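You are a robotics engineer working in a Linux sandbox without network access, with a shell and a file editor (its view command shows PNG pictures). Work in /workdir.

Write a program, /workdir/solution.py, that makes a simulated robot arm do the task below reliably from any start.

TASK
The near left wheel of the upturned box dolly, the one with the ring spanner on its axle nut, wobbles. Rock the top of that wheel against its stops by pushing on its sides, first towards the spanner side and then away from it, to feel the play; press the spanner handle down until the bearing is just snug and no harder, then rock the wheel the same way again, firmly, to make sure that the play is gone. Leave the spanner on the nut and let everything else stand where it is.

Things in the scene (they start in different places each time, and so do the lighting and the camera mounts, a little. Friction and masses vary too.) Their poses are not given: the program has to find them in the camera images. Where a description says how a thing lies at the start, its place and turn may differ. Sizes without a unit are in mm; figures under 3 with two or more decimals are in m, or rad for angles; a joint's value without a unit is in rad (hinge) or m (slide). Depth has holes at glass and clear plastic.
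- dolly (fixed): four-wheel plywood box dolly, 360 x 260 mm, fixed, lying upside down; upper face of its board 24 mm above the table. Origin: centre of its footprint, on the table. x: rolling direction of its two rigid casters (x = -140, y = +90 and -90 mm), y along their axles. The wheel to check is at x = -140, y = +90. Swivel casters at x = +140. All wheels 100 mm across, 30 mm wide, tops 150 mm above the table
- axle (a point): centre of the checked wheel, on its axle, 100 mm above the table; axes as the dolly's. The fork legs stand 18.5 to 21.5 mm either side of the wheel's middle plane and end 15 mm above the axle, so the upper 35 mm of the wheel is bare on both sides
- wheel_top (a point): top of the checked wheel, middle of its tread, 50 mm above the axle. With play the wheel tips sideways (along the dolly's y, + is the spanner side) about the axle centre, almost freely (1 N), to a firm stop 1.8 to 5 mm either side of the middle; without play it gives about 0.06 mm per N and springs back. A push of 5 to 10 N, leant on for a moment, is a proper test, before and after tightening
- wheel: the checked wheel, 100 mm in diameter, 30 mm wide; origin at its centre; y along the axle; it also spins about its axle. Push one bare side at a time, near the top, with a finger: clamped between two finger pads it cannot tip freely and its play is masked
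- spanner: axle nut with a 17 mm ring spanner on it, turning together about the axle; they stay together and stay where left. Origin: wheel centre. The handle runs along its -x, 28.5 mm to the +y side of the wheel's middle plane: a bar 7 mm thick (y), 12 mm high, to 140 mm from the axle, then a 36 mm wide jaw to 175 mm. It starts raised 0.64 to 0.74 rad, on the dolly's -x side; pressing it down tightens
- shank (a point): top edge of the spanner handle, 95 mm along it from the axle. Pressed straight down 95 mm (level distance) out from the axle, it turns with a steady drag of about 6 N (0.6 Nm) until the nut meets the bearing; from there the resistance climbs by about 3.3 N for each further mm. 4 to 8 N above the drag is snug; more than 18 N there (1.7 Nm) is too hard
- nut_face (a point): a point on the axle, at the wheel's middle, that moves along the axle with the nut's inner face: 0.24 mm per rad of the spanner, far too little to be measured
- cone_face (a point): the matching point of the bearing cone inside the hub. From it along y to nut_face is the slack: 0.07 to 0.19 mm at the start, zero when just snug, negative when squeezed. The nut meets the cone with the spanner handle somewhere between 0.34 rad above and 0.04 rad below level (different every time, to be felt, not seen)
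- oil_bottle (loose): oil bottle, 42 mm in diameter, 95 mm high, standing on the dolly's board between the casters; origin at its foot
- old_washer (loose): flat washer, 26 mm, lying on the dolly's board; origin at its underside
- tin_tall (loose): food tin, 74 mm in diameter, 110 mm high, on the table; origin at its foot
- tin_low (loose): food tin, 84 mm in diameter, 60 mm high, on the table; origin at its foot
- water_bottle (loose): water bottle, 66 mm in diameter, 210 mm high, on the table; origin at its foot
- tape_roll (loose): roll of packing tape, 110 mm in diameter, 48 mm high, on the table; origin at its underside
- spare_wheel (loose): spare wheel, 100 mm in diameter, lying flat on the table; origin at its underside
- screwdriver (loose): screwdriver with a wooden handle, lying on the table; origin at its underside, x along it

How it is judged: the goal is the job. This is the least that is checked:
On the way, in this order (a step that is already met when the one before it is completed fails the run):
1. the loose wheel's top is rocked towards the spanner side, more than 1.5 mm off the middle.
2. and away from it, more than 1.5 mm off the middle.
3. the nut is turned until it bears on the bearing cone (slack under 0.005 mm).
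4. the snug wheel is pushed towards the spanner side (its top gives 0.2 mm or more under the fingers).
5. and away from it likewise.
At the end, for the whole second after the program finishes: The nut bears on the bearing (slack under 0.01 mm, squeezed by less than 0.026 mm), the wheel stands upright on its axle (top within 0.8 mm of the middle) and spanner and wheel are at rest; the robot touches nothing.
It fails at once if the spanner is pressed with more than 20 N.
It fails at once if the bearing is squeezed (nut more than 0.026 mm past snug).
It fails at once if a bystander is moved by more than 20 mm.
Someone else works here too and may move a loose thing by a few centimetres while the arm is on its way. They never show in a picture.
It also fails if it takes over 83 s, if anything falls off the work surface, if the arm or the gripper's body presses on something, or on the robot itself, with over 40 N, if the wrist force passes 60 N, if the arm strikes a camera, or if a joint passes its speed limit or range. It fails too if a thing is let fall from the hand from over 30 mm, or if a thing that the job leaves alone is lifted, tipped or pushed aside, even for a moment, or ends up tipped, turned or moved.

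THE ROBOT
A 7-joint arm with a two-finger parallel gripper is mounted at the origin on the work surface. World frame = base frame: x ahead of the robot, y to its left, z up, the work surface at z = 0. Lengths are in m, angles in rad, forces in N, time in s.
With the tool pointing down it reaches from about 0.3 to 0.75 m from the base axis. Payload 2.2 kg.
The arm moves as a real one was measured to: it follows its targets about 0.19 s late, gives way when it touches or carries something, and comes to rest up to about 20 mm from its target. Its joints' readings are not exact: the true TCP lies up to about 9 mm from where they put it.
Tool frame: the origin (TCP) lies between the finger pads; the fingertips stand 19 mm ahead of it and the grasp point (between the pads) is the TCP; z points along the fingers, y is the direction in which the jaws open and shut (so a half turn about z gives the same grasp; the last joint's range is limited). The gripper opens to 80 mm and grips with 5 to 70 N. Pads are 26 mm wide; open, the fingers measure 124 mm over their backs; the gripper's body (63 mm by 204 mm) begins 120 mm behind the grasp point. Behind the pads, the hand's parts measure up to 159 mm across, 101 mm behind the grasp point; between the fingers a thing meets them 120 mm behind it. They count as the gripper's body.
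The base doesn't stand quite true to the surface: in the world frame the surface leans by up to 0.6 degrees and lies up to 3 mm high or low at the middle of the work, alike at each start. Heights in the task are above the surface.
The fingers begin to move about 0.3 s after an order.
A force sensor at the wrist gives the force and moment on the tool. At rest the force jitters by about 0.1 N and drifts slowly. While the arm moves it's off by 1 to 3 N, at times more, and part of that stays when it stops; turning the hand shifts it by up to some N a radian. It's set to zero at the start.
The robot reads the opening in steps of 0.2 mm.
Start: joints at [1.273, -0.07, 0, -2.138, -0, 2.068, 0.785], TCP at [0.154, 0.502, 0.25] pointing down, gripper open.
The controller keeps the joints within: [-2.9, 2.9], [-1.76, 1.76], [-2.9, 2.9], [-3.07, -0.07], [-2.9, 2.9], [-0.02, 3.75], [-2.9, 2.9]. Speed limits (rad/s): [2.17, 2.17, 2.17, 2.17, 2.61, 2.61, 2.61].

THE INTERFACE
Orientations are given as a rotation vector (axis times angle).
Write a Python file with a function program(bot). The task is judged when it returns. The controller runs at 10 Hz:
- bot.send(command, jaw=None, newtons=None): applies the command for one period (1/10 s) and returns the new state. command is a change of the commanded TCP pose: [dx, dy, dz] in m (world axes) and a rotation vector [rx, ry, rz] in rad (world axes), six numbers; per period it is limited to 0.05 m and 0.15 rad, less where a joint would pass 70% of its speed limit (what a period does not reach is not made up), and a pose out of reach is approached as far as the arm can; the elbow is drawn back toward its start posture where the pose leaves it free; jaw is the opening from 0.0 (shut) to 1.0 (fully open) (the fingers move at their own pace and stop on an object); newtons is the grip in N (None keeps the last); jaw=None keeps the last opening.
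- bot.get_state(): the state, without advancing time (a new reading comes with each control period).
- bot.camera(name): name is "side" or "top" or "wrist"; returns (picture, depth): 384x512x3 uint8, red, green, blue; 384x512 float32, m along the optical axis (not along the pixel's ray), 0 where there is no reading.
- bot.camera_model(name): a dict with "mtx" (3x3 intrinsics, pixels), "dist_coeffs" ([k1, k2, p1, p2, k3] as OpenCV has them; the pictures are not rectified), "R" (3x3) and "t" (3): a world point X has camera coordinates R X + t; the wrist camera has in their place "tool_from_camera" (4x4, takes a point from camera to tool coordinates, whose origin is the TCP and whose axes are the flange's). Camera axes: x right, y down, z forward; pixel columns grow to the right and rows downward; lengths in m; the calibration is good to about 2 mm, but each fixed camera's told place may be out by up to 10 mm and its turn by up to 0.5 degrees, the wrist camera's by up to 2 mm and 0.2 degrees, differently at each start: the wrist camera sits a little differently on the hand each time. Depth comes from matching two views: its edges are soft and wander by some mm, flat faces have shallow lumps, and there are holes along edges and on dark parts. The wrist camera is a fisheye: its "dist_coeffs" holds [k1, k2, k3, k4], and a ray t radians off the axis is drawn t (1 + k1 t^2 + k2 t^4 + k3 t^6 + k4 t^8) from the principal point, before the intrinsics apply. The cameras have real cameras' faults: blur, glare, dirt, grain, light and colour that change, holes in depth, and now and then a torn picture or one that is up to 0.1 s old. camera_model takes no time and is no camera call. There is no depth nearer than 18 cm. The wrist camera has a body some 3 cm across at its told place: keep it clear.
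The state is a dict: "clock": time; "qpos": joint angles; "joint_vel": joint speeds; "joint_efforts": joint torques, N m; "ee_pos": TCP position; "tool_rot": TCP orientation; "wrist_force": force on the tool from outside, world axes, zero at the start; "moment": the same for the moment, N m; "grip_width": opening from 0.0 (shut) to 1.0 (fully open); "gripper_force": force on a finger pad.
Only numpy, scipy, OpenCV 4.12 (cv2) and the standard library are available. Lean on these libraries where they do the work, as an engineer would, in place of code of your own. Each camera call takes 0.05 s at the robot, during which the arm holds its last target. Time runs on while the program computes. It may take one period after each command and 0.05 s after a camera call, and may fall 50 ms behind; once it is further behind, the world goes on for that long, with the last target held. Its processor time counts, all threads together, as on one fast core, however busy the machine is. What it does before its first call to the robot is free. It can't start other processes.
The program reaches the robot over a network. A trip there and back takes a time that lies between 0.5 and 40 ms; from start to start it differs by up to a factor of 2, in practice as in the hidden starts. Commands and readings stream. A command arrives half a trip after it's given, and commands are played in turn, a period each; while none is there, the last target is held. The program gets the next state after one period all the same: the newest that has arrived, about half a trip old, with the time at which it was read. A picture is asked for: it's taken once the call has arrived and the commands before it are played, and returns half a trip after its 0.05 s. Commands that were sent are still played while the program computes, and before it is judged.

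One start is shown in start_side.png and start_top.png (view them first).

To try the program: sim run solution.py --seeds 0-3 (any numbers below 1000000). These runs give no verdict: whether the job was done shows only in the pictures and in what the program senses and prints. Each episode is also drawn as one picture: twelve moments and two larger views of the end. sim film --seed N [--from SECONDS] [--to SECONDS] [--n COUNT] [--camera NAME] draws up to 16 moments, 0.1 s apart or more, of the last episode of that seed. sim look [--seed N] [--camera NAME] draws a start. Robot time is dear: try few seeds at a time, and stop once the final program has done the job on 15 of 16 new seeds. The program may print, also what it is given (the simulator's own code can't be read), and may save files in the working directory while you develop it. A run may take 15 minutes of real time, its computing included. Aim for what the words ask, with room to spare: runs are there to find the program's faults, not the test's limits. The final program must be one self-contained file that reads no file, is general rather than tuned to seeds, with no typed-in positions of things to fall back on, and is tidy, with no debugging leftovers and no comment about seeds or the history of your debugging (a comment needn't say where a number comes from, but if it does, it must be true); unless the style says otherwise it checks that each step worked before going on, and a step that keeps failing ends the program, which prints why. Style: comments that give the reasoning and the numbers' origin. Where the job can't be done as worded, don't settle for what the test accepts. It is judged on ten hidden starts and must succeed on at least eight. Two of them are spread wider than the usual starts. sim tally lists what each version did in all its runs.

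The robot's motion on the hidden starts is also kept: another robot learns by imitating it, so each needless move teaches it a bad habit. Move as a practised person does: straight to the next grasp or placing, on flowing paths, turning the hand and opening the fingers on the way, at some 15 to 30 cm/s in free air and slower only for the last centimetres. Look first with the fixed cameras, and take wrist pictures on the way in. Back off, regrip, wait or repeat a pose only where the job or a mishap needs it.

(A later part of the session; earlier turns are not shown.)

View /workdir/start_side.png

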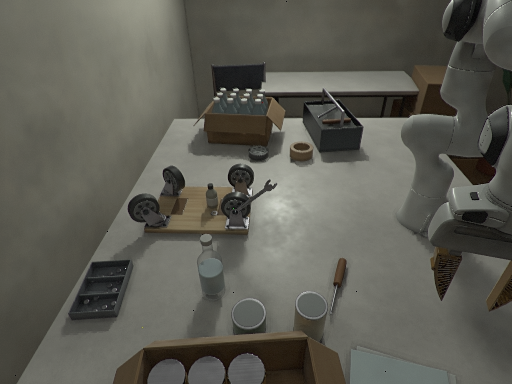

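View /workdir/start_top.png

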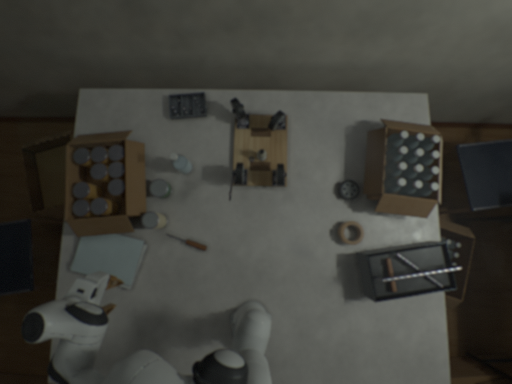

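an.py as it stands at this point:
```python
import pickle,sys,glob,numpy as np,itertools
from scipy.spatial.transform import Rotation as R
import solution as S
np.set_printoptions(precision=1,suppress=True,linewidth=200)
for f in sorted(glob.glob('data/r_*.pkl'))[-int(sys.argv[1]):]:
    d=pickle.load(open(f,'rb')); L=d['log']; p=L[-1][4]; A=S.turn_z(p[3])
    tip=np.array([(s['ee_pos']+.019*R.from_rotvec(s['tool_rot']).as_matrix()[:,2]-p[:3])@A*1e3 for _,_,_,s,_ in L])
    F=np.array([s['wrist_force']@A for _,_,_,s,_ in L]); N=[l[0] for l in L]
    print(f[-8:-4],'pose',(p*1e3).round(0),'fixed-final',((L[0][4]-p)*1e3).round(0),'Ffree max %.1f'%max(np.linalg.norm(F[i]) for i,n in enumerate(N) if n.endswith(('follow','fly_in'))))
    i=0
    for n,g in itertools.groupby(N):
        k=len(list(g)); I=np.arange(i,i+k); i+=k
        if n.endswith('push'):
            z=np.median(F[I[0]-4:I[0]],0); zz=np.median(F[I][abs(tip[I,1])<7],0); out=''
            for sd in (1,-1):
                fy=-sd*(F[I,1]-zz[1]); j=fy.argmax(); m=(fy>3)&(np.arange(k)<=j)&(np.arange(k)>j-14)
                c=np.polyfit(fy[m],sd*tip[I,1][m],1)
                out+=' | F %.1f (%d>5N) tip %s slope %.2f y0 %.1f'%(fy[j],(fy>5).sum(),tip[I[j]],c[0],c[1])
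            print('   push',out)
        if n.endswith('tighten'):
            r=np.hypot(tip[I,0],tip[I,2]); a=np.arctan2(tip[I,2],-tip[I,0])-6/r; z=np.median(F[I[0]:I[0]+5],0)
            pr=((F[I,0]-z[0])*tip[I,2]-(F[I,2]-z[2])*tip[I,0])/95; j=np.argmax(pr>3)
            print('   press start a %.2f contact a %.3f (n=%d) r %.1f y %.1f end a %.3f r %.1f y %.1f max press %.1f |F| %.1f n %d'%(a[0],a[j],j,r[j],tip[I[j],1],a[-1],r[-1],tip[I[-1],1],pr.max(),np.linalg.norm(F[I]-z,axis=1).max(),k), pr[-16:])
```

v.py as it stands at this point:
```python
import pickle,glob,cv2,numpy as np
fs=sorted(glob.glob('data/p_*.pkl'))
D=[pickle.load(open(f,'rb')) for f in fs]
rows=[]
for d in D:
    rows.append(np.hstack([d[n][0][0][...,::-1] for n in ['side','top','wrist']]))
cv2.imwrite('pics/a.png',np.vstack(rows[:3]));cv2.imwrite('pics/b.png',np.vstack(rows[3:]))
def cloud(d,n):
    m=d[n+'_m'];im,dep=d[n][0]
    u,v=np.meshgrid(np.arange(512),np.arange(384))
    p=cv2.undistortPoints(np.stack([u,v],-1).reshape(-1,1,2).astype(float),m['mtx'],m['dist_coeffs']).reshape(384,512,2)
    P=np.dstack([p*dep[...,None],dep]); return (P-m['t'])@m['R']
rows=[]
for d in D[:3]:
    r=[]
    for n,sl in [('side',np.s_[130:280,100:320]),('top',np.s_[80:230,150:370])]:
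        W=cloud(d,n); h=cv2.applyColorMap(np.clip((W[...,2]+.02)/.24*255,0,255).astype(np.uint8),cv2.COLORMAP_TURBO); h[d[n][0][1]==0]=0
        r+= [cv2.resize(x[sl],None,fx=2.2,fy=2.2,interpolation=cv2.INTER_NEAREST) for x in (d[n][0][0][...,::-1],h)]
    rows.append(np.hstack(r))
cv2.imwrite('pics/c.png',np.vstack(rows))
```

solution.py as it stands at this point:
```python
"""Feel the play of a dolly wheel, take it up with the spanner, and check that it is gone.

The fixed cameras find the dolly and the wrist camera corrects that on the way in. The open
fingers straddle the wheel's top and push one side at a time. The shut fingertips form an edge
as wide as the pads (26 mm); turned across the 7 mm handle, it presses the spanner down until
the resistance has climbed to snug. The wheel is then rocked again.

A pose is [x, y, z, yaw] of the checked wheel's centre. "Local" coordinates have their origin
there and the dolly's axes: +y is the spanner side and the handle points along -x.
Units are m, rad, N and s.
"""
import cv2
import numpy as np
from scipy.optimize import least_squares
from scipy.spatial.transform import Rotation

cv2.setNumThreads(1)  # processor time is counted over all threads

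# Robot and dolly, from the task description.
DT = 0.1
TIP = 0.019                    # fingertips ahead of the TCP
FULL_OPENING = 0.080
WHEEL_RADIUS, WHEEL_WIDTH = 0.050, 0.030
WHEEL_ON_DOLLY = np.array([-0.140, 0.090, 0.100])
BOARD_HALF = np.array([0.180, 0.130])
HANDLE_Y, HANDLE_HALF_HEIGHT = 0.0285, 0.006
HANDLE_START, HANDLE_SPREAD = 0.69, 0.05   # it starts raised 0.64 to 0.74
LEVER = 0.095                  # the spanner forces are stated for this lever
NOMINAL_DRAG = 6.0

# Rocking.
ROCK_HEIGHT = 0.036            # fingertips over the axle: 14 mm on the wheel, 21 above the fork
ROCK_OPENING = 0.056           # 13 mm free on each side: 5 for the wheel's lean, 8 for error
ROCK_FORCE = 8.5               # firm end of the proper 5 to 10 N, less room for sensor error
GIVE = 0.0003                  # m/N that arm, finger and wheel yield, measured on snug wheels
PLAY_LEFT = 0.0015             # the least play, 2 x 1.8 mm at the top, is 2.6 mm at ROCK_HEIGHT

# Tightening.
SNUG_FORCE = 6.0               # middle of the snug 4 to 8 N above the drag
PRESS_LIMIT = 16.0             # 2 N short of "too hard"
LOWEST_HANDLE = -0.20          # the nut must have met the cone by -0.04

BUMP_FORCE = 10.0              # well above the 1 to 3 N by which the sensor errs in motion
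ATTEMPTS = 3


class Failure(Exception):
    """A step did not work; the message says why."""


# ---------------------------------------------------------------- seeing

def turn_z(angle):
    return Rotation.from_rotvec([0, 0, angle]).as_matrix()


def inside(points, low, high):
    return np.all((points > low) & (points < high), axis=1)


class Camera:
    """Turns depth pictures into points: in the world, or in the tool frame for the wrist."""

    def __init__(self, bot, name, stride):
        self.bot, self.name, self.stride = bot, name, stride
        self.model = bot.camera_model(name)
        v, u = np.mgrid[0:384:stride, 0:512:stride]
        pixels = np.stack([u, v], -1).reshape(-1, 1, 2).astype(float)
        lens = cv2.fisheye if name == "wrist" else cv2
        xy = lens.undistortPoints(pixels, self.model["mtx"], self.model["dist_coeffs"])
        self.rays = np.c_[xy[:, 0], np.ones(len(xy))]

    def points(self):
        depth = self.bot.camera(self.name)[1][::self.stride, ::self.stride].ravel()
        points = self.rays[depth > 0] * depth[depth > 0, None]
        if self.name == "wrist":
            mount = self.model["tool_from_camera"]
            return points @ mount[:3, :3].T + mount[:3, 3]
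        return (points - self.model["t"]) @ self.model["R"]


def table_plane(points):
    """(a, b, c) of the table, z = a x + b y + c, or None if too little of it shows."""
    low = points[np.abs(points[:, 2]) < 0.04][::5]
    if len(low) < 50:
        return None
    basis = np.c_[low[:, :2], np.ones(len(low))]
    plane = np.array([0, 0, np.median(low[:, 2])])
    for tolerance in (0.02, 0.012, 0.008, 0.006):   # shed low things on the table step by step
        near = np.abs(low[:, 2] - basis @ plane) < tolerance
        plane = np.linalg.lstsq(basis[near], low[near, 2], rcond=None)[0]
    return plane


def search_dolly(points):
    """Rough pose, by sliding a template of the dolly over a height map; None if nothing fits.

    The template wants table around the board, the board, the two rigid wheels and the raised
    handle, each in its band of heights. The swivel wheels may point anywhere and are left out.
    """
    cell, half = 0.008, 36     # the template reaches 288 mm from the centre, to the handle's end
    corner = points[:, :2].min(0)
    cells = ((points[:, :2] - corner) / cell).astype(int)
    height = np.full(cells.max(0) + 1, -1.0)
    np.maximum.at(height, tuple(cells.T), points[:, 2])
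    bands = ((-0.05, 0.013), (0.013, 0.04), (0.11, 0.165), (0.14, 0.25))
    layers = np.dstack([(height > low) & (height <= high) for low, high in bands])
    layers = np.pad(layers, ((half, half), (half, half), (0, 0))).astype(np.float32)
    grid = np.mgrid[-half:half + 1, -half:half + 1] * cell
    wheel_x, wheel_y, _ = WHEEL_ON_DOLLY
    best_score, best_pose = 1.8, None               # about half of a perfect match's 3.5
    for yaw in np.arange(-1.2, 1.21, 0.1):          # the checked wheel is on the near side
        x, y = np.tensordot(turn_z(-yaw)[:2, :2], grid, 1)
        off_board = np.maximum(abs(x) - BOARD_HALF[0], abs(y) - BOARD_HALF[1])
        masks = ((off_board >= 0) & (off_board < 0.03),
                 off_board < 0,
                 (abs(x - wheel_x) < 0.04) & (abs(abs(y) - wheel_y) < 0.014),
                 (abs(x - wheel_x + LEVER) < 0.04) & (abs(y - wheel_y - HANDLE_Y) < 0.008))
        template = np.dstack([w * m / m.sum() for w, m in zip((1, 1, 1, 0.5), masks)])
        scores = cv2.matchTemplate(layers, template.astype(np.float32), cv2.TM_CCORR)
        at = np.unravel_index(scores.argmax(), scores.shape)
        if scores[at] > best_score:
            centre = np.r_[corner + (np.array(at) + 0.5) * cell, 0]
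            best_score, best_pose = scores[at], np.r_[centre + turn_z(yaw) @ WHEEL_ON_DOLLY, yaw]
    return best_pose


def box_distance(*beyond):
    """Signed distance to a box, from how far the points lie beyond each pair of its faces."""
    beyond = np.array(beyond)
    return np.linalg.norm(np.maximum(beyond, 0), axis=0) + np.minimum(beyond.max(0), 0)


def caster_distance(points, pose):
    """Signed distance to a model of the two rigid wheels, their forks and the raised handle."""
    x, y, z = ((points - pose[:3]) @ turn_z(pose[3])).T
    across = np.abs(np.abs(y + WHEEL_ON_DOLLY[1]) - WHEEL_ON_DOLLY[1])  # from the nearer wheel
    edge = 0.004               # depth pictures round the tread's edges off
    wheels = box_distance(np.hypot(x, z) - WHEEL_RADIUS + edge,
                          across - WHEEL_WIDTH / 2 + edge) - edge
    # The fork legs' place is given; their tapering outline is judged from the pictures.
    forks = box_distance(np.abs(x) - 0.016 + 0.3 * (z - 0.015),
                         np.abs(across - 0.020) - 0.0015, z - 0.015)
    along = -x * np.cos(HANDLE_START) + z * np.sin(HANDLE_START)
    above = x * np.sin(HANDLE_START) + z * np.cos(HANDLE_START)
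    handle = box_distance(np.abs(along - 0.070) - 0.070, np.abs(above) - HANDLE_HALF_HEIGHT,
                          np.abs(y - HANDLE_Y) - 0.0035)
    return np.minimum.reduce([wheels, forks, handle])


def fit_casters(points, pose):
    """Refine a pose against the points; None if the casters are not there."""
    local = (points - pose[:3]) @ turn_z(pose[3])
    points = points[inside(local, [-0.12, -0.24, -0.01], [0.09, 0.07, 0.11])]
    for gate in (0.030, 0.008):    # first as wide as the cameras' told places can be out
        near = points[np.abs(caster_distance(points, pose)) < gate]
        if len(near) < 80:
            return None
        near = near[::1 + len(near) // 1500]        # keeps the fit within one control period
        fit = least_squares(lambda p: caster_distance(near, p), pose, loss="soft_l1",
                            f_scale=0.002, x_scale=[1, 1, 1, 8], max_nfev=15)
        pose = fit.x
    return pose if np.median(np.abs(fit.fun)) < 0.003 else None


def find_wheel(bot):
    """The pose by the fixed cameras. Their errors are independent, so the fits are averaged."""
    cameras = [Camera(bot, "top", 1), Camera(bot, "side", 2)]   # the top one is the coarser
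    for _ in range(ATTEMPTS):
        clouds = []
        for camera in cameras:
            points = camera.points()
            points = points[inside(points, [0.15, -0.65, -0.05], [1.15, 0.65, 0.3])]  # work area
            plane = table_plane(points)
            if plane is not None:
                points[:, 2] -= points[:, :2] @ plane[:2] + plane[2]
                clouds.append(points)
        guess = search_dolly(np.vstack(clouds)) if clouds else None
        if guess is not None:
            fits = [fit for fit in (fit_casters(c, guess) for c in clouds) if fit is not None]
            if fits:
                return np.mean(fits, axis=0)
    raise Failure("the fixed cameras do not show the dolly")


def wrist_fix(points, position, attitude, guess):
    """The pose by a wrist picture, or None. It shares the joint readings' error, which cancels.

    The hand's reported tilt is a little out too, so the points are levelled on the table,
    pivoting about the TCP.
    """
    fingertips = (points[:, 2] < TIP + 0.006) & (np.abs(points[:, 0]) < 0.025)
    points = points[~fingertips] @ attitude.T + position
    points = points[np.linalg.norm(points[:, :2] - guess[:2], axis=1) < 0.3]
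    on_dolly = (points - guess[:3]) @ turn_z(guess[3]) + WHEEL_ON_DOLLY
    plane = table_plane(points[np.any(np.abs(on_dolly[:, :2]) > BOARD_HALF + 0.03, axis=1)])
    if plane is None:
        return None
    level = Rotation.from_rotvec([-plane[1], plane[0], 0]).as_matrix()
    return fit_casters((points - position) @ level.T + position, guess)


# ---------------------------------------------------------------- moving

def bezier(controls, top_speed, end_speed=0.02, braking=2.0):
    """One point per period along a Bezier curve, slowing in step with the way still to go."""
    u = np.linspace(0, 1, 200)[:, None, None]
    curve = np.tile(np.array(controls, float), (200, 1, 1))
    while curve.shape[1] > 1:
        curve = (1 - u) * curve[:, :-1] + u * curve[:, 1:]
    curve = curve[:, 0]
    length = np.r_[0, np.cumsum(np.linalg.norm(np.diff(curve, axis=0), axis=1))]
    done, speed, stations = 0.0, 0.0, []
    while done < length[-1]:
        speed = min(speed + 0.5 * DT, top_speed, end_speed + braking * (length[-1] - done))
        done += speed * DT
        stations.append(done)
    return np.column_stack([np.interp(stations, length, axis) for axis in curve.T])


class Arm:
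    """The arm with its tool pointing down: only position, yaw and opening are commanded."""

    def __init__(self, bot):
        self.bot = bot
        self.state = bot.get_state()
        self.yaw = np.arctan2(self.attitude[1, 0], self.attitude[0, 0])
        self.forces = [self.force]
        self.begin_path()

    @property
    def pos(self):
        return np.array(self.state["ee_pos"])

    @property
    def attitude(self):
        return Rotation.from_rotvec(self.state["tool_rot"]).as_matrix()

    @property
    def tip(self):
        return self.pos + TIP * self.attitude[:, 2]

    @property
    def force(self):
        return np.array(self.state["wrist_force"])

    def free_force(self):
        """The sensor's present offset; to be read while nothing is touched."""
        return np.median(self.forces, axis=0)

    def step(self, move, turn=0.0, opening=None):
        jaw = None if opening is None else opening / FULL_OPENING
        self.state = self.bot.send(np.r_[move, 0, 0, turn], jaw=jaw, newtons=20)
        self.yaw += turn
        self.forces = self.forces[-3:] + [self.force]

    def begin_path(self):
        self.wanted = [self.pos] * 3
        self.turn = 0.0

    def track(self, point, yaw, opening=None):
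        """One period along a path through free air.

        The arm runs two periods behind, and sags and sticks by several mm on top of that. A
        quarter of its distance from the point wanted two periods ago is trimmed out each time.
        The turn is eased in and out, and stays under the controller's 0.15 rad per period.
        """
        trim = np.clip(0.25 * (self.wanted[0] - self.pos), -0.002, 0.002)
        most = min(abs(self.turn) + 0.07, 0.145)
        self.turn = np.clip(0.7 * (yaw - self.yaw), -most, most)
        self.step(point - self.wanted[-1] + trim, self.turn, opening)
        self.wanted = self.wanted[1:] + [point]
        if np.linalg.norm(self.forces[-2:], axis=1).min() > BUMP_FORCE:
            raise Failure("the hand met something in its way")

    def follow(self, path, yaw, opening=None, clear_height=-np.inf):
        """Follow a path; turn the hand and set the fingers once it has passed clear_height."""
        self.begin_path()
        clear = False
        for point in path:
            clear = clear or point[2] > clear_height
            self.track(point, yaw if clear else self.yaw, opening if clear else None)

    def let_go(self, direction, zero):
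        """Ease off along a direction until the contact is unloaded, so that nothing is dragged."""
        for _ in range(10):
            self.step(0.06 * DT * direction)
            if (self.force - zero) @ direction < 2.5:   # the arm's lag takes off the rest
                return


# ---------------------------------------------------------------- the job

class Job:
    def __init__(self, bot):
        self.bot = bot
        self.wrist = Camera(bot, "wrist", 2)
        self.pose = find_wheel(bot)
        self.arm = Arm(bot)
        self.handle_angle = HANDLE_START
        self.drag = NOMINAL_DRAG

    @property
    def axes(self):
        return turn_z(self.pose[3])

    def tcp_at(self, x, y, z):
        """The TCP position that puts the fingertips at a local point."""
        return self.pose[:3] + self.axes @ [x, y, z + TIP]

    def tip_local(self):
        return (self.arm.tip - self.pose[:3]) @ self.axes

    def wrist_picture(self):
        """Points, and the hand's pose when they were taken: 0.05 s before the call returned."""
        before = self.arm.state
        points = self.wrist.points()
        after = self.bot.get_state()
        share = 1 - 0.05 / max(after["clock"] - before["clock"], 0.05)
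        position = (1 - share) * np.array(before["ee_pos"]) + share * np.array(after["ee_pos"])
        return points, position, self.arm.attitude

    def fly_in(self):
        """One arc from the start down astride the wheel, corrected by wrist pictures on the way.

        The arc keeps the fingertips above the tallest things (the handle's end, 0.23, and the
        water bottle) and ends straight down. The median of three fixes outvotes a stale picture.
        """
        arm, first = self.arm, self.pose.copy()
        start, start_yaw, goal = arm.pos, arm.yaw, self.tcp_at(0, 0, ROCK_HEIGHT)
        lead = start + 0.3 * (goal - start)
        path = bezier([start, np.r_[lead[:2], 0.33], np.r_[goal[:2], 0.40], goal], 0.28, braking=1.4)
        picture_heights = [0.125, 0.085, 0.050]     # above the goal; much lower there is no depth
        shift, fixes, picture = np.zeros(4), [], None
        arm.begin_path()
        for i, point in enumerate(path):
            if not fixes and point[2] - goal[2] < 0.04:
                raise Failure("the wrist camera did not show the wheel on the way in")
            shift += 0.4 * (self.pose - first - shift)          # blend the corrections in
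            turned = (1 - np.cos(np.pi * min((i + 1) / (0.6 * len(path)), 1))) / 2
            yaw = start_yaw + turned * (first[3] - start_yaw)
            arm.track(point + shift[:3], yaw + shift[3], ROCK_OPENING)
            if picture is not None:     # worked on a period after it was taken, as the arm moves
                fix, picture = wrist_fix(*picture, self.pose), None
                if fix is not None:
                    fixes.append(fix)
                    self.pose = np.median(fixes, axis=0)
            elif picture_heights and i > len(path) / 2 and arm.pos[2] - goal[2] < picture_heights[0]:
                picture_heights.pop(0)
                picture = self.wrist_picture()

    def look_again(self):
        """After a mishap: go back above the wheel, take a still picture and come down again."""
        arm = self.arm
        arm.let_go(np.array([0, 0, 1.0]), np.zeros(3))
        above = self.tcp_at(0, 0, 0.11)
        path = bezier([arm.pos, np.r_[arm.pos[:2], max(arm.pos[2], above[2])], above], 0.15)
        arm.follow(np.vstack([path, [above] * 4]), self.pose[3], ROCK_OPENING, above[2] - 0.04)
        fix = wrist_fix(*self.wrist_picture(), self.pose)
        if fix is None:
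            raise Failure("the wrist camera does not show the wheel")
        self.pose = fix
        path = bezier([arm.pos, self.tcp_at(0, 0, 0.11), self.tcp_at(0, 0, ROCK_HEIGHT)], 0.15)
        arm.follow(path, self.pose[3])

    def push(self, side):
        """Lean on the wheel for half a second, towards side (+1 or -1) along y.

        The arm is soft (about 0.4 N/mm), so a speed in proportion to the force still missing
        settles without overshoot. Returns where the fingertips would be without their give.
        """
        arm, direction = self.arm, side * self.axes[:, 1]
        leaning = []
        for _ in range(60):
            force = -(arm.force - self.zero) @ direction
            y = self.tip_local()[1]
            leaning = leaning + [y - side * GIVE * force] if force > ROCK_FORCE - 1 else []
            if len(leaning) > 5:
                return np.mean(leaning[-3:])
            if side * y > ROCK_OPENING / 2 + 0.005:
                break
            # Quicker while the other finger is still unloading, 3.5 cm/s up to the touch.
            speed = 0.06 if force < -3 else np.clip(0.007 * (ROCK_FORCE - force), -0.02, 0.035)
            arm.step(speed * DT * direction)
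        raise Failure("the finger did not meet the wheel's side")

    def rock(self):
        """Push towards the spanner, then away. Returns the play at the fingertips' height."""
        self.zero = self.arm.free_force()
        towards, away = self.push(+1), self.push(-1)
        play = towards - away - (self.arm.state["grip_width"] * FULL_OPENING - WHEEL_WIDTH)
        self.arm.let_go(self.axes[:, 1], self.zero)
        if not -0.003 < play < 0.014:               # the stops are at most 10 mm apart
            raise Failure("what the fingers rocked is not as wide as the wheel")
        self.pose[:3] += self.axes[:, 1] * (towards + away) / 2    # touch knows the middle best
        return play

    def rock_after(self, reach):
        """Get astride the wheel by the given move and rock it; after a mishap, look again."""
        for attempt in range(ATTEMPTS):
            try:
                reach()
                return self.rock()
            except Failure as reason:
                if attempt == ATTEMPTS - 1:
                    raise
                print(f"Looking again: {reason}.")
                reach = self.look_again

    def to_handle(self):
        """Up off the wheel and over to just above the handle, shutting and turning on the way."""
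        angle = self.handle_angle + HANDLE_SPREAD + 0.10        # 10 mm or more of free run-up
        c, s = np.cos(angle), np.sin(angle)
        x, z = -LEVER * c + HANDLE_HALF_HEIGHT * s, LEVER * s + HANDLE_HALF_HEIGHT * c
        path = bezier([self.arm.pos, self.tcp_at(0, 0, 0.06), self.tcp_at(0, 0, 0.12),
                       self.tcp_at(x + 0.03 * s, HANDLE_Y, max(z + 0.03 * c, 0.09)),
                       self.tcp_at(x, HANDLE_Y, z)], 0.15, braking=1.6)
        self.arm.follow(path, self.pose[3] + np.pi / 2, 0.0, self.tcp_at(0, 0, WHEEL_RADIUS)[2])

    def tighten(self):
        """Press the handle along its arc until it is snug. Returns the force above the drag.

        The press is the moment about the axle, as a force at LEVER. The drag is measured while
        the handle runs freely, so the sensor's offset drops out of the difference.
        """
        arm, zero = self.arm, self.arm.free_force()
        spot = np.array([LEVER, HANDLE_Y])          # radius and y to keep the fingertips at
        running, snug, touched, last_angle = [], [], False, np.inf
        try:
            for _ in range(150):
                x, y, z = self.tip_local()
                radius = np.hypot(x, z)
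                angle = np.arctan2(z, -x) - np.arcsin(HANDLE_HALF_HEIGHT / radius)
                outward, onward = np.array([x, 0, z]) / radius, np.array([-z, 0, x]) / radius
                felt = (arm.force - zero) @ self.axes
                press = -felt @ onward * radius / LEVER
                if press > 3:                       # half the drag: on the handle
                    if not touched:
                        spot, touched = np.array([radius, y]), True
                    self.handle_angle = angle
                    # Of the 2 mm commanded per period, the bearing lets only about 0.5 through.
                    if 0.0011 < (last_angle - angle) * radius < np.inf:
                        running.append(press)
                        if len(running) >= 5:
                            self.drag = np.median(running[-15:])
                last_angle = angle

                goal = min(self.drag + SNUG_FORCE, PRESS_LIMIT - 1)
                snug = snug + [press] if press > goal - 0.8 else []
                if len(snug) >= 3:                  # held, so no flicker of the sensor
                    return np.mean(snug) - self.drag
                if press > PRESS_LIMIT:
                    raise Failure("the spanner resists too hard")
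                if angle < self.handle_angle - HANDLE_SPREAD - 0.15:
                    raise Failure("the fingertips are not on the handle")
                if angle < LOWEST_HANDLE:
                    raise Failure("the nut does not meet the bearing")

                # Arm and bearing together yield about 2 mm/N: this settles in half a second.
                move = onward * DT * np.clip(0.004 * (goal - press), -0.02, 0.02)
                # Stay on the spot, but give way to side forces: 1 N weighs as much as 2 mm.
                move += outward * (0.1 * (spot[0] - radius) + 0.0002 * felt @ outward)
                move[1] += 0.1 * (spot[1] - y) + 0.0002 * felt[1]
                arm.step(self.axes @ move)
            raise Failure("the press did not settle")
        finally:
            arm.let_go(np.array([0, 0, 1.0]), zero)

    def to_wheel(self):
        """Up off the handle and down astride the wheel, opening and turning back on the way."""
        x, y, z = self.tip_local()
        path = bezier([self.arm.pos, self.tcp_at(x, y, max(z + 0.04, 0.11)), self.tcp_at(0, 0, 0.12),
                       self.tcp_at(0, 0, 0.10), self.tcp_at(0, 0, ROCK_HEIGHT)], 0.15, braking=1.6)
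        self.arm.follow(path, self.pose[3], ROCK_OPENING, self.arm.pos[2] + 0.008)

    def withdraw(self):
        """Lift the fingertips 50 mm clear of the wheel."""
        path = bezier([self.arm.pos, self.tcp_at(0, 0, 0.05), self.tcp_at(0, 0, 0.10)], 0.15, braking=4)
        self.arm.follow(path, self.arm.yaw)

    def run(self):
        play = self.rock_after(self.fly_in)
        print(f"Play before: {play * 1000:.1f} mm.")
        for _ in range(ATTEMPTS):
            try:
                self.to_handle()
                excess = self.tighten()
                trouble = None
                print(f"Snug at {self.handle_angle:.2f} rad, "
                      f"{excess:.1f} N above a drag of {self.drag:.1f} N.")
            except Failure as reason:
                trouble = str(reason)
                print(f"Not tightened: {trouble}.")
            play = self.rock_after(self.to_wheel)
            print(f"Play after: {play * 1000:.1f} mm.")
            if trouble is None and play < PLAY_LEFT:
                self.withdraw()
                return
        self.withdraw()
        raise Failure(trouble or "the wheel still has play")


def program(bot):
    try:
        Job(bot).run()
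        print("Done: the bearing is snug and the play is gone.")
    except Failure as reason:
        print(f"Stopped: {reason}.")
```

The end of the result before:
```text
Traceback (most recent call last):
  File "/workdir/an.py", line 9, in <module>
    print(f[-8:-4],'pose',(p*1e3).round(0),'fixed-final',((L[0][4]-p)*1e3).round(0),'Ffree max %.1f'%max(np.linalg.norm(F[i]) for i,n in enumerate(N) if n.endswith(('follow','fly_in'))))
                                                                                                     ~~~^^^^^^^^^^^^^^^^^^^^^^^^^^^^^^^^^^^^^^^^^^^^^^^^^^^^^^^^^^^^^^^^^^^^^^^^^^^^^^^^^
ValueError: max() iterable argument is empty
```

```bash
cd /workdir; python3 an.py 4
```

```text
5098 pose [510.  -6.  99.  96.] fixed-final [ 7.  8. -1. 33.] Ffree max 2.5
   push  | F 8.7 (10>5N) tip [ 1.1 17.9 35.4] slope 0.22 y0 16.0 | F 8.5 (8>5N) tip [ -2.6 -18.1  35. ] slope 0.19 y0 16.5
   press start a 0.80 contact a 0.704 (n=10) r 95.3 y 29.0 end a 0.089 r 96.0 y 29.7 max press 11.2 |F| 11.2 n 52 [ 5.2  5.2  5.6  5.4  5.7  5.4  5.3  5.5  7.3  8.4  9.1  9.6 10.5 10.8 11.  11.2]
   push  | F 8.5 (11>5N) tip [ 5.6 16.1 39.5] slope 0.33 y0 13.3 | F 8.4 (8>5N) tip [  2.2 -16.1  39. ] slope 0.31 y0 13.6
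5658 pose [ 566. -102.  100.  -68.] fixed-final [ 1. 12. -1. 23.] Ffree max 3.3
   push  | F 8.4 (12>5N) tip [ 3.1 18.  33.3] slope 0.22 y0 16.2 | F 8.1 (8>5N) tip [ -0.8 -17.9  32.5] slope 0.20 y0 16.3
   press start a 0.80 contact a 0.662 (n=11) r 95.7 y 28.7 end a 0.009 r 96.8 y 29.6 max press 11.7 |F| 11.5 n 58 [ 5.9  5.5  5.6  5.7  5.9  6.   7.2  8.7  9.4  9.8 10.2 10.6 10.7 11.2 11.4 11.7]
   push  | F 8.5 (12>5N) tip [ 6.1 16.2 39.4] slope 0.38 y0 13.0 | F 8.4 (9>5N) tip [  2.2 -16.2  38.8] slope 0.36 y0 13.2
6524 pose [ 652.  -72.   98. -267.] fixed-final [-7.  9.  1. 42.] Ffree max 3.3
   push  | F 8.6 (12>5N) tip [-0.1 17.6 32.9] slope 0.26 y0 15.5 | F 8.0 (10>5N) tip [  6.1 -17.6  32. ] slope 0.25 y0 15.6
   press start a 0.80 contact a 0.683 (n=10) r 95.7 y 27.1 end a 0.150 r 96.5 y 27.3 max press 11.4 |F| 11.3 n 53 [ 5.9  5.7  5.7  5.9  5.8  7.4  7.9  8.5  8.9  9.4  9.9 10.6 10.7 11.2 11.4 11.4]
   push  | F 8.5 (12>5N) tip [ 3.  16.  39.1] slope 0.33 y0 13.3 | F 8.3 (11>5N) tip [  8.6 -16.   37.8] slope 0.33 y0 13.3
6124 pose [612.  48.  99. -61.] fixed-final [-3.  5.  1. 11.] Ffree max 2.5
   push  | F 8.2 (11>5N) tip [-2.6 18.3 33.6] slope 0.21 y0 16.6 | F 8.7 (10>5N) tip [  2.8 -18.   32.5] slope 0.18 y0 16.5
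   press start a 0.80 contact a 0.656 (n=11) r 95.7 y 26.8 end a -0.055 r 97.7 y 26.9 max press 11.7 |F| 11.4 n 61 [ 6.3  5.9  6.   6.   5.1  5.8  7.6  9.   9.4  9.8 10.3 10.6 10.8 11.3 11.7 11.6]
   push  | F 8.1 (11>5N) tip [ 2.9 16.1 39.1] slope 0.36 y0 13.3 | F 8.8 (9>5N) tip [  7.4 -16.1  38.4] slope 0.35 y0 13.1
```

```bash
cd /workdir; python3 - <<'E'
s=open('solution.py').read()
def r(a,b):
    global s
    assert s.count(a)==1,a
    s=s.replace(a,b)
r("GIVE = 0.0003                  #","GIVE = 0.00034                 #")
r("def push(self, side):","def push(self, side, zero):")
r("""            force = -(arm.force - self.zero) @ direction
            y = self.tip_local()[1]
""","""            force = -(arm.force - zero) @ direction
            _, y, z = self.tip_local()
""")
r("""            arm.step(speed * DT * direction)
""","""            move = speed * DT * direction
            if abs(force) < 1 and z > ROCK_HEIGHT:  # still free: make up a descent that stuck short
                move[2] = 0.2 * (ROCK_HEIGHT - z)
            arm.step(move)
""")
r("""        self.zero = self.arm.free_force()
        towards, away = self.push(+1), self.push(-1)
""","""        zero = self.arm.free_force()
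        towards, away = self.push(+1, zero), self.push(-1, zero)
""")
r("self.axes[:, 1], self.zero)","self.axes[:, 1], zero)")
r("HANDLE_SPREAD + 0.10        # 10 mm or more of free run-up","HANDLE_SPREAD + 0.12        # 11 mm or more of free run-up")
r("""            for _ in range(150):
""","""            for period in range(150):
                if period <= 4:                     # the run-up: same pose and pace as the press
                    zero = arm.free_force()
""")
r("if press > 3:                       # half the drag: on the handle","if press > 2.5:                     # near half the drag: on the handle")
open('solution.py','w').write(s)
E
cat > off.py <<'E'
import pickle,glob,numpy as np,time,solution as S
from scipy.spatial.transform import Rotation as R
np.set_printoptions(precision=1,suppress=True,linewidth=200)
rng=np.random.default_rng(0)
class B:
    def __init__(s,d): s.d=d
    def camera_model(s,n): return s.d['M'][n]
    def camera(s,n): return s.cur
for f in sorted(glob.glob('data/r_*.pkl'))[-int(__import__('sys').argv[1]):]:
    d=pickle.load(open(f,'rb'));b=B(d);p=d['log'][-1][4];cam=S.Camera(b,'wrist',2);print(f)
    for n,a,c,im in d['pics']:
        if n!='wrist':continue
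        b.cur=im;P=cam.points();sh=1-.05/(c['clock']-a['clock']);pos=(1-sh)*a['ee_pos']+sh*c['ee_pos'];A=R.from_rotvec(a['tool_rot']).as_matrix()
        t=time.process_time();f0=S.wrist_fix(P,pos,A,p);t=time.process_time()-t
        E=[S.wrist_fix(P,pos,A,p+rng.uniform(-1,1,4)*[.028,.028,.008,.08]) for _ in range(15)]
        ok=np.array([e-f0 for e in E if e is not None])
        print('  ',(f0-p)*1e3,'t %.3f'%t,'none',15-len(ok),'max dev',abs(ok).max(0)*1e3)
E
OMP_NUM_THREADS=1 python3 off.py 5
```

```text
data/r_1799217990_5330.pkl
   [ 0.9 -1.  -0.   0.9] t 0.009 none 0 max dev [0.3 0.2 0.2 0.5]
   [ 0.3 -0.9  0.1 -0.5] t 0.007 none 4 max dev [0.2 0.2 0.2 0.8]
   [-0.  -0.6  0.1  1.5] t 0.008 none 0 max dev [0.1 0.1 0.1 1. ]
   [-0.  -0.2  0.  -1.1] t 0.007 none 0 max dev [0.2 0.1 0.1 0.6]
data/r_1799218234_5098.pkl
   [ 1.1 -3.1 -0.2  0.1] t 0.007 none 0 max dev [ 5.  27.6 59.8 23.4]
   [ 0.  -1.4  0.9 -0.3] t 0.007 none 1 max dev [0.2 0.1 0.1 0.6]
   [ 0.1 -1.3 -0.   0.1] t 0.008 none 1 max dev [0.1 0.1 0.1 0.6]
data/r_1799218235_5658.pkl
   [ 0.4 -3.3 -0.6 -4.2] t 0.007 none 0 max dev [11.2 26.3 58.7 18.1]
   [-0.3 -2.2 -0.  -0.1] t 0.008 none 2 max dev [0.2 0.1 0.1 0.4]
   [-0.8 -1.6  0.1  2. ] t 0.007 none 0 max dev [0.2 0.1 0.1 1. ]
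data/r_1799218235_6524.pkl
   [-0.1 -1.2  0.2 -2.9] t 0.009 none 0 max dev [0.3 0.3 0.3 0.6]
   [-0.4 -1.2  0.2  0.9] t 0.008 none 1 max dev [0.2 0.1 0.1 0.4]
   [-0.1 -0.6 -0.  -0.2] t 0.008 none 0 max dev [0.1 0.1 0.1 0.7]
data/r_1799218236_6124.pkl
   [ 0.3 -1.7 -0.3 -0.2] t 0.008 none 0 max dev [0.3 0.2 0.2 0.5]
   [ 0.  -1.8  0.1  1.6] t 0.010 none 0 max dev [0.2 0.2 0.1 0.5]
   [-0.2 -1.2  0.1  0.4] t 0.008 none 0 max dev [0.2 0.1 0.1 0.5]
```

```bash
cd /workdir; python3 - <<'E'
s=open('solution.py').read()
a=s.index("def fit_casters"); b=s.index("def find_wheel")
s=s[:a]+'''def fit_casters(points, guess):
    """Refine a pose against the points; None if the casters are not there."""
    pose = guess
    for gate in (0.040, 0.016, 0.008):      # first wider than the fixed cameras can be out
        local = (points - pose[:3]) @ turn_z(pose[3])
        near = points[inside(local, [-0.12, -0.25, -0.01], [0.09, 0.08, 0.11])]
        near = near[np.abs(caster_distance(near, pose)) < gate]
        if len(near) < 80:
            return None
        near = near[::1 + len(near) // 1500]        # keeps the fit within one control period
        fit = least_squares(lambda p: caster_distance(near, p), pose, loss="soft_l1",
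                            f_scale=gate / 4, x_scale=[1, 1, 1, 8], max_nfev=15)
        pose = fit.x
    # Good fits leave 1 to 2 mm. The axle's height is known but for the arm's and table's errors.
    plausible = np.median(np.abs(fit.fun)) < 0.003 and abs(pose[2] - WHEEL_ON_DOLLY[2]) < 0.02
    return pose if plausible else None


'''+s[b:]
open('solution.py','w').write(s)
E
OMP_NUM_THREADS=1 python3 off.py 5
cat > off2.py <<'E'
import pickle,glob,numpy as np,solution as S
np.set_printoptions(precision=1,suppress=True,linewidth=200)
class B:
    def __init__(s,d,kill=None,T=None): s.d=d;s.kill=kill;s.T=T
    def camera_model(s,n):
        m=dict(s.d[n+'_m'])
        if s.T is not None:   # move the whole scene in the world
            Rz,t=s.T; m['R']=m['R']@Rz.T; m['t']=m['t']-m['R']@t
        return m
    def camera(s,n):
        im,dep=s.d[n][1]; return im,(dep*0 if n==s.kill else dep)
for f in sorted(glob.glob('data/p_*.pkl')):
    d=pickle.load(open(f,'rb')); p=S.find_wheel(B(d)); out=[]
    for k in('top','side'): out.append((S.find_wheel(B(d,k))-p)*1e3)
    for a,t in((.5,[0,.1,0]),(-.5,[.08,-.1,0])):
        Rz=S.turn_z(a); t=p[:3]-Rz@p[:3]+t
        out.append((S.find_wheel(B(d,T=(Rz,t)))-np.r_[Rz@p[:3]+t,p[3]+a])*1e3)
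    print(p*1e3,*out)
E
OMP_NUM_THREADS=1 python3 off2.py
```

```text
data/r_1799217990_5330.pkl
   [ 0.9 -1.  -0.   0.9] t 0.011 none 0 max dev [0.3 0.3 0.2 0.3]
   [ 0.3 -0.9  0.1 -0.5] t 0.009 none 3 max dev [0.2 0.2 0.2 0.7]
   [-0.  -0.6  0.1  1.5] t 0.011 none 1 max dev [0.1 0.1 0.1 0.7]
   [-0.  -0.2  0.  -1.1] t 0.011 none 0 max dev [0.1 0.1 0.1 0.6]
data/r_1799218234_5098.pkl
   [ 1.1 -3.1 -0.2  0.1] t 0.010 none 2 max dev [0.2 0.2 0.2 0.2]
   [ 0.  -1.4  0.9 -0.3] t 0.011 none 1 max dev [0.2 0.1 0.1 0.6]
   [ 0.1 -1.3 -0.   0.2] t 0.010 none 0 max dev [0.1 0.1 0.1 0.7]
data/r_1799218235_5658.pkl
   [ 0.4 -3.3 -0.7 -4.4] t 0.014 none 0 max dev [0.4 0.2 0.2 0.2]
   [-0.3 -2.2 -0.  -0.1] t 0.011 none 2 max dev [0.2 0.1 0.1 0.3]
   [-0.8 -1.6  0.1  2. ] t 0.011 none 0 max dev [0.1 0.1 0.1 0.7]
data/r_1799218235_6524.pkl
   [-0.1 -1.2  0.2 -2.9] t 0.012 none 0 max dev [0.3 0.4 0.3 0.6]
   [-0.4 -1.2  0.2  0.7] t 0.011 none 1 max dev [0.2 0.1 0.1 0.3]
   [-0.1 -0.6 -0.  -0.2] t 0.010 none 0 max dev [0.1 0.1 0.1 0.9]
data/r_1799218236_6124.pkl
   [ 0.3 -1.7 -0.3 -0.3] t 0.009 none 0 max dev [0.3 0.2 0.2 0.5]
   [ 0.1 -1.8  0.1  1.4] t 0.010 none 0 max dev [0.2 0.1 0.1 0.5]
   [-0.2 -1.2  0.1  0.4] t 0.013 none 0 max dev [0.2 0.1 0.1 0.5]
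Traceback (most recent call last):
  File "/workdir/off2.py", line 14, in <module>
    for k in('top','side'): out.append((S.find_wheel(B(d,k))-p)*1e3)
                                        ~~~~~~~~~~~~^^^^^^^^
  File "/workdir/solution.py", line 186, in find_wheel
    raise Failure("the fixed cameras do not show the dolly")
solution.Failure: the fixed cameras do not show the dolly
```

```bash
cd /workdir; cat > off3.py <<'E'
import pickle,glob,numpy as np,solution as S,perc
from scipy.spatial.transform import Rotation as R
np.set_printoptions(precision=1,suppress=True,linewidth=200)
exec(open('off2.py').read().split('for f in')[0])
ls=S.least_squares; tr=[]
def spy(*a,**k):
    r=ls(*a,**k); tr.append((r.x*1e3,len(r.fun),round(np.median(abs(r.fun))*1e3,1),r.nfev)); return r
S.least_squares=spy
for f in sorted(glob.glob('data/p_*.pkl')):
    d=pickle.load(open(f,'rb'))
    for k in(None,'top','side'):
        tr.clear()
        try: S.find_wheel(B(d,k)); print(k,'ok',[t[2] for t in tr[2::3]])
        except S.Failure: print(k,'FAIL',tr[:3])
rng=np.random.default_rng(0)
class B2:
    def __init__(s,d): s.d=d
    def camera_model(s,n): return s.d['M'][n]
    def camera(s,n): return s.cur
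d=pickle.load(open(sorted(glob.glob('data/r_*'))[0],'rb'));b=B2(d);p=d['log'][-1][4];cam=S.Camera(b,'wrist',2)
n,a,c,b.cur=d['pics'][3];P=cam.points();pos=a['ee_pos'];A=R.from_rotvec(a['tool_rot']).as_matrix()
for _ in range(30):
    e=rng.uniform(-1,1,4)*[.028,.028,.008,.08];tr.clear()
    if S.wrist_fix(P,pos,A,p+e) is None: print(e*1e3,[(t[0]-p*1e3,*t[1:]) for t in tr])
E
OMP_NUM_THREADS=1 python3 off3.py
```

```text
None ok [np.float64(2.5), np.float64(1.8)]
top FAIL []
side ok [np.float64(2.5)]
None ok [np.float64(2.1), np.float64(1.8)]
top FAIL []
side ok [np.float64(2.1)]
None ok [np.float64(2.4), np.float64(1.7)]
top FAIL []
side ok [np.float64(2.4)]
None ok [np.float64(2.3), np.float64(2.1)]
top FAIL []
side ok [np.float64(2.3)]
None ok [np.float64(2.2), np.float64(2.1)]
top FAIL []
side ok [np.float64(2.2)]
None ok [np.float64(2.1), np.float64(1.9)]
top FAIL []
side ok [np.float64(2.1)]
[ 6.7 27.7  7.2 -6.4] [(array([  4.1,  21.5,  61. , -16.1]), 433, np.float64(5.4), 15)]
[-19.7  26.5   6.2  51.6] [(array([  4.2,  21.7,  60.5, -26.6]), 432, np.float64(5.3), 15)]
```

```bash
cd /workdir; python3 - <<'E'
s=open('solution.py').read()
a=s.index("def fit_casters"); b=s.index("def find_wheel")
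s=s[:a]+'''def fit_casters(points, pose):
    """Refine a pose against the points; None if the casters are not there."""
    # The axle's height is known but for the arm's and the table's errors, 15 mm at the most.
    known, leeway = np.r_[0, 0, WHEEL_ON_DOLLY[2], 0], np.array([np.inf, np.inf, 0.015, np.inf])
    bounds = (known - leeway, known + leeway)
    pose = np.clip(pose, *bounds)
    for gate in (0.040, 0.016, 0.008):      # first wider than the fixed cameras can be out
        local = (points - pose[:3]) @ turn_z(pose[3])
        near = points[inside(local, [-0.12, -0.25, -0.01], [0.09, 0.08, 0.11])]
        near = near[np.abs(caster_distance(near, pose)) < gate]
        if len(near) < 80:
            return None
        near = near[::1 + len(near) // 1500]        # keeps the fit within one control period
        fit = least_squares(lambda p: caster_distance(near, p), pose, bounds=bounds, loss="soft_l1",
                            f_scale=gate / 4, x_scale=[1, 1, 1, 8], max_nfev=15)
        pose = fit.x
    # Good fits were measured to leave 1 to 2.5 mm; points strewn evenly over the gate leave 4.
    return pose if np.median(np.abs(fit.fun)) < 0.0032 and not fit.active_mask.any() else None


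'''+s[b:]
s=s.replace('''[Camera(bot, "top", 1), Camera(bot, "side", 2)]   # the top one is the coarser''','''[Camera(bot, "top", 1), Camera(bot, "side", 1)]''')
open('solution.py','w').write(s)
E
export OMP_NUM_THREADS=1; python3 off.py 5;python3 off2.py
```

```text
data/r_1799217990_5330.pkl
   [ 0.9 -1.  -0.   0.9] t 0.012 none 0 max dev [0.3 0.3 0.2 0.3]
   [ 0.3 -0.9  0.1 -0.5] t 0.010 none 0 max dev [0.2 0.2 0.2 0.7]
   [-0.  -0.6  0.1  1.5] t 0.012 none 0 max dev [0.1 0.1 0.1 0.7]
   [-0.  -0.2  0.  -1.1] t 0.013 none 0 max dev [0.1 0.1 0.1 0.6]
data/r_1799218234_5098.pkl
   [ 1.1 -3.1 -0.2  0.1] t 0.011 none 1 max dev [0.2 0.2 0.2 0.2]
   [ 0.  -1.4  0.9 -0.3] t 0.012 none 0 max dev [0.2 0.1 0.1 0.6]
   [ 0.1 -1.3 -0.   0.2] t 0.012 none 0 max dev [0.1 0.1 0.1 0.7]
data/r_1799218235_5658.pkl
   [ 0.4 -3.3 -0.7 -4.4] t 0.012 none 0 max dev [0.4 0.2 0.2 0.2]
   [-0.3 -2.2 -0.  -0.1] t 0.010 none 0 max dev [0.2 0.1 0.1 0.3]
   [-0.8 -1.6  0.1  2. ] t 0.012 none 0 max dev [0.1 0.1 0.1 0.7]
data/r_1799218235_6524.pkl
   [-0.1 -1.2  0.2 -2.9] t 0.012 none 0 max dev [0.3 0.4 0.3 0.6]
   [-0.4 -1.2  0.2  0.7] t 0.012 none 0 max dev [0.2 0.1 0.1 0.3]
   [-0.1 -0.6 -0.  -0.2] t 0.011 none 0 max dev [0.1 0.1 0.1 0.9]
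data/r_1799218236_6124.pkl
   [ 0.3 -1.7 -0.3 -0.3] t 0.010 none 0 max dev [0.3 0.2 0.2 0.5]
   [ 0.1 -1.8  0.1  1.4] t 0.011 none 0 max dev [0.2 0.1 0.1 0.5]
   [-0.2 -1.2  0.1  0.4] t 0.014 none 0 max dev [0.2 0.1 0.1 0.5]
[608.2  53.3 100.1 -27.5] [-0.7  3.7 -0.2  1.1] [ 0.8 -3.7  0.2 -1.2] [ 0.   0.  -0.1 -0. ] [-0.2  0.1 -0.1  0.6]
[517.    2.8  99.2 126.8] [ 2.2 -0.5 -0.4  5.2] [-2.2  0.5  0.4 -5.3] [ 0.  0.  0. -0.] [ 0.  -0.   0.1 -0. ]
[526.8  59.4  98.8 204.2] [ 3.7 -7.1 -0.4 -1. ] [-3.7  7.1  0.4  1. ] [-0. -0.  0.  0.] [0.  0.  0.  0.1]
[567.1 -91.2  99.3 -56.9] [-3.9  3.2 -0.5 -3.4] [ 3.9 -3.2  0.5  3.4] [ 0.   0.  -0.1  0.1] [-0.  -0.  -0.1  0.1]
[ 646.7  -63.    98.8 -238.4] [ 4.1  0.3 -0.5  5.6] [-4.  -0.4  0.4 -6. ] [-0.  -0.  -0.2  0. ] [-0.  -0.   0.  -0.1]
[516.5 -64.2  98.2   9.9] [ 0.7  1.3 -0.9 -3.7] [-0.7 -1.3  0.9  3.7] [-0.  -0.   0.1 -0. ] [-0.   0.   0.2  0. ]
```

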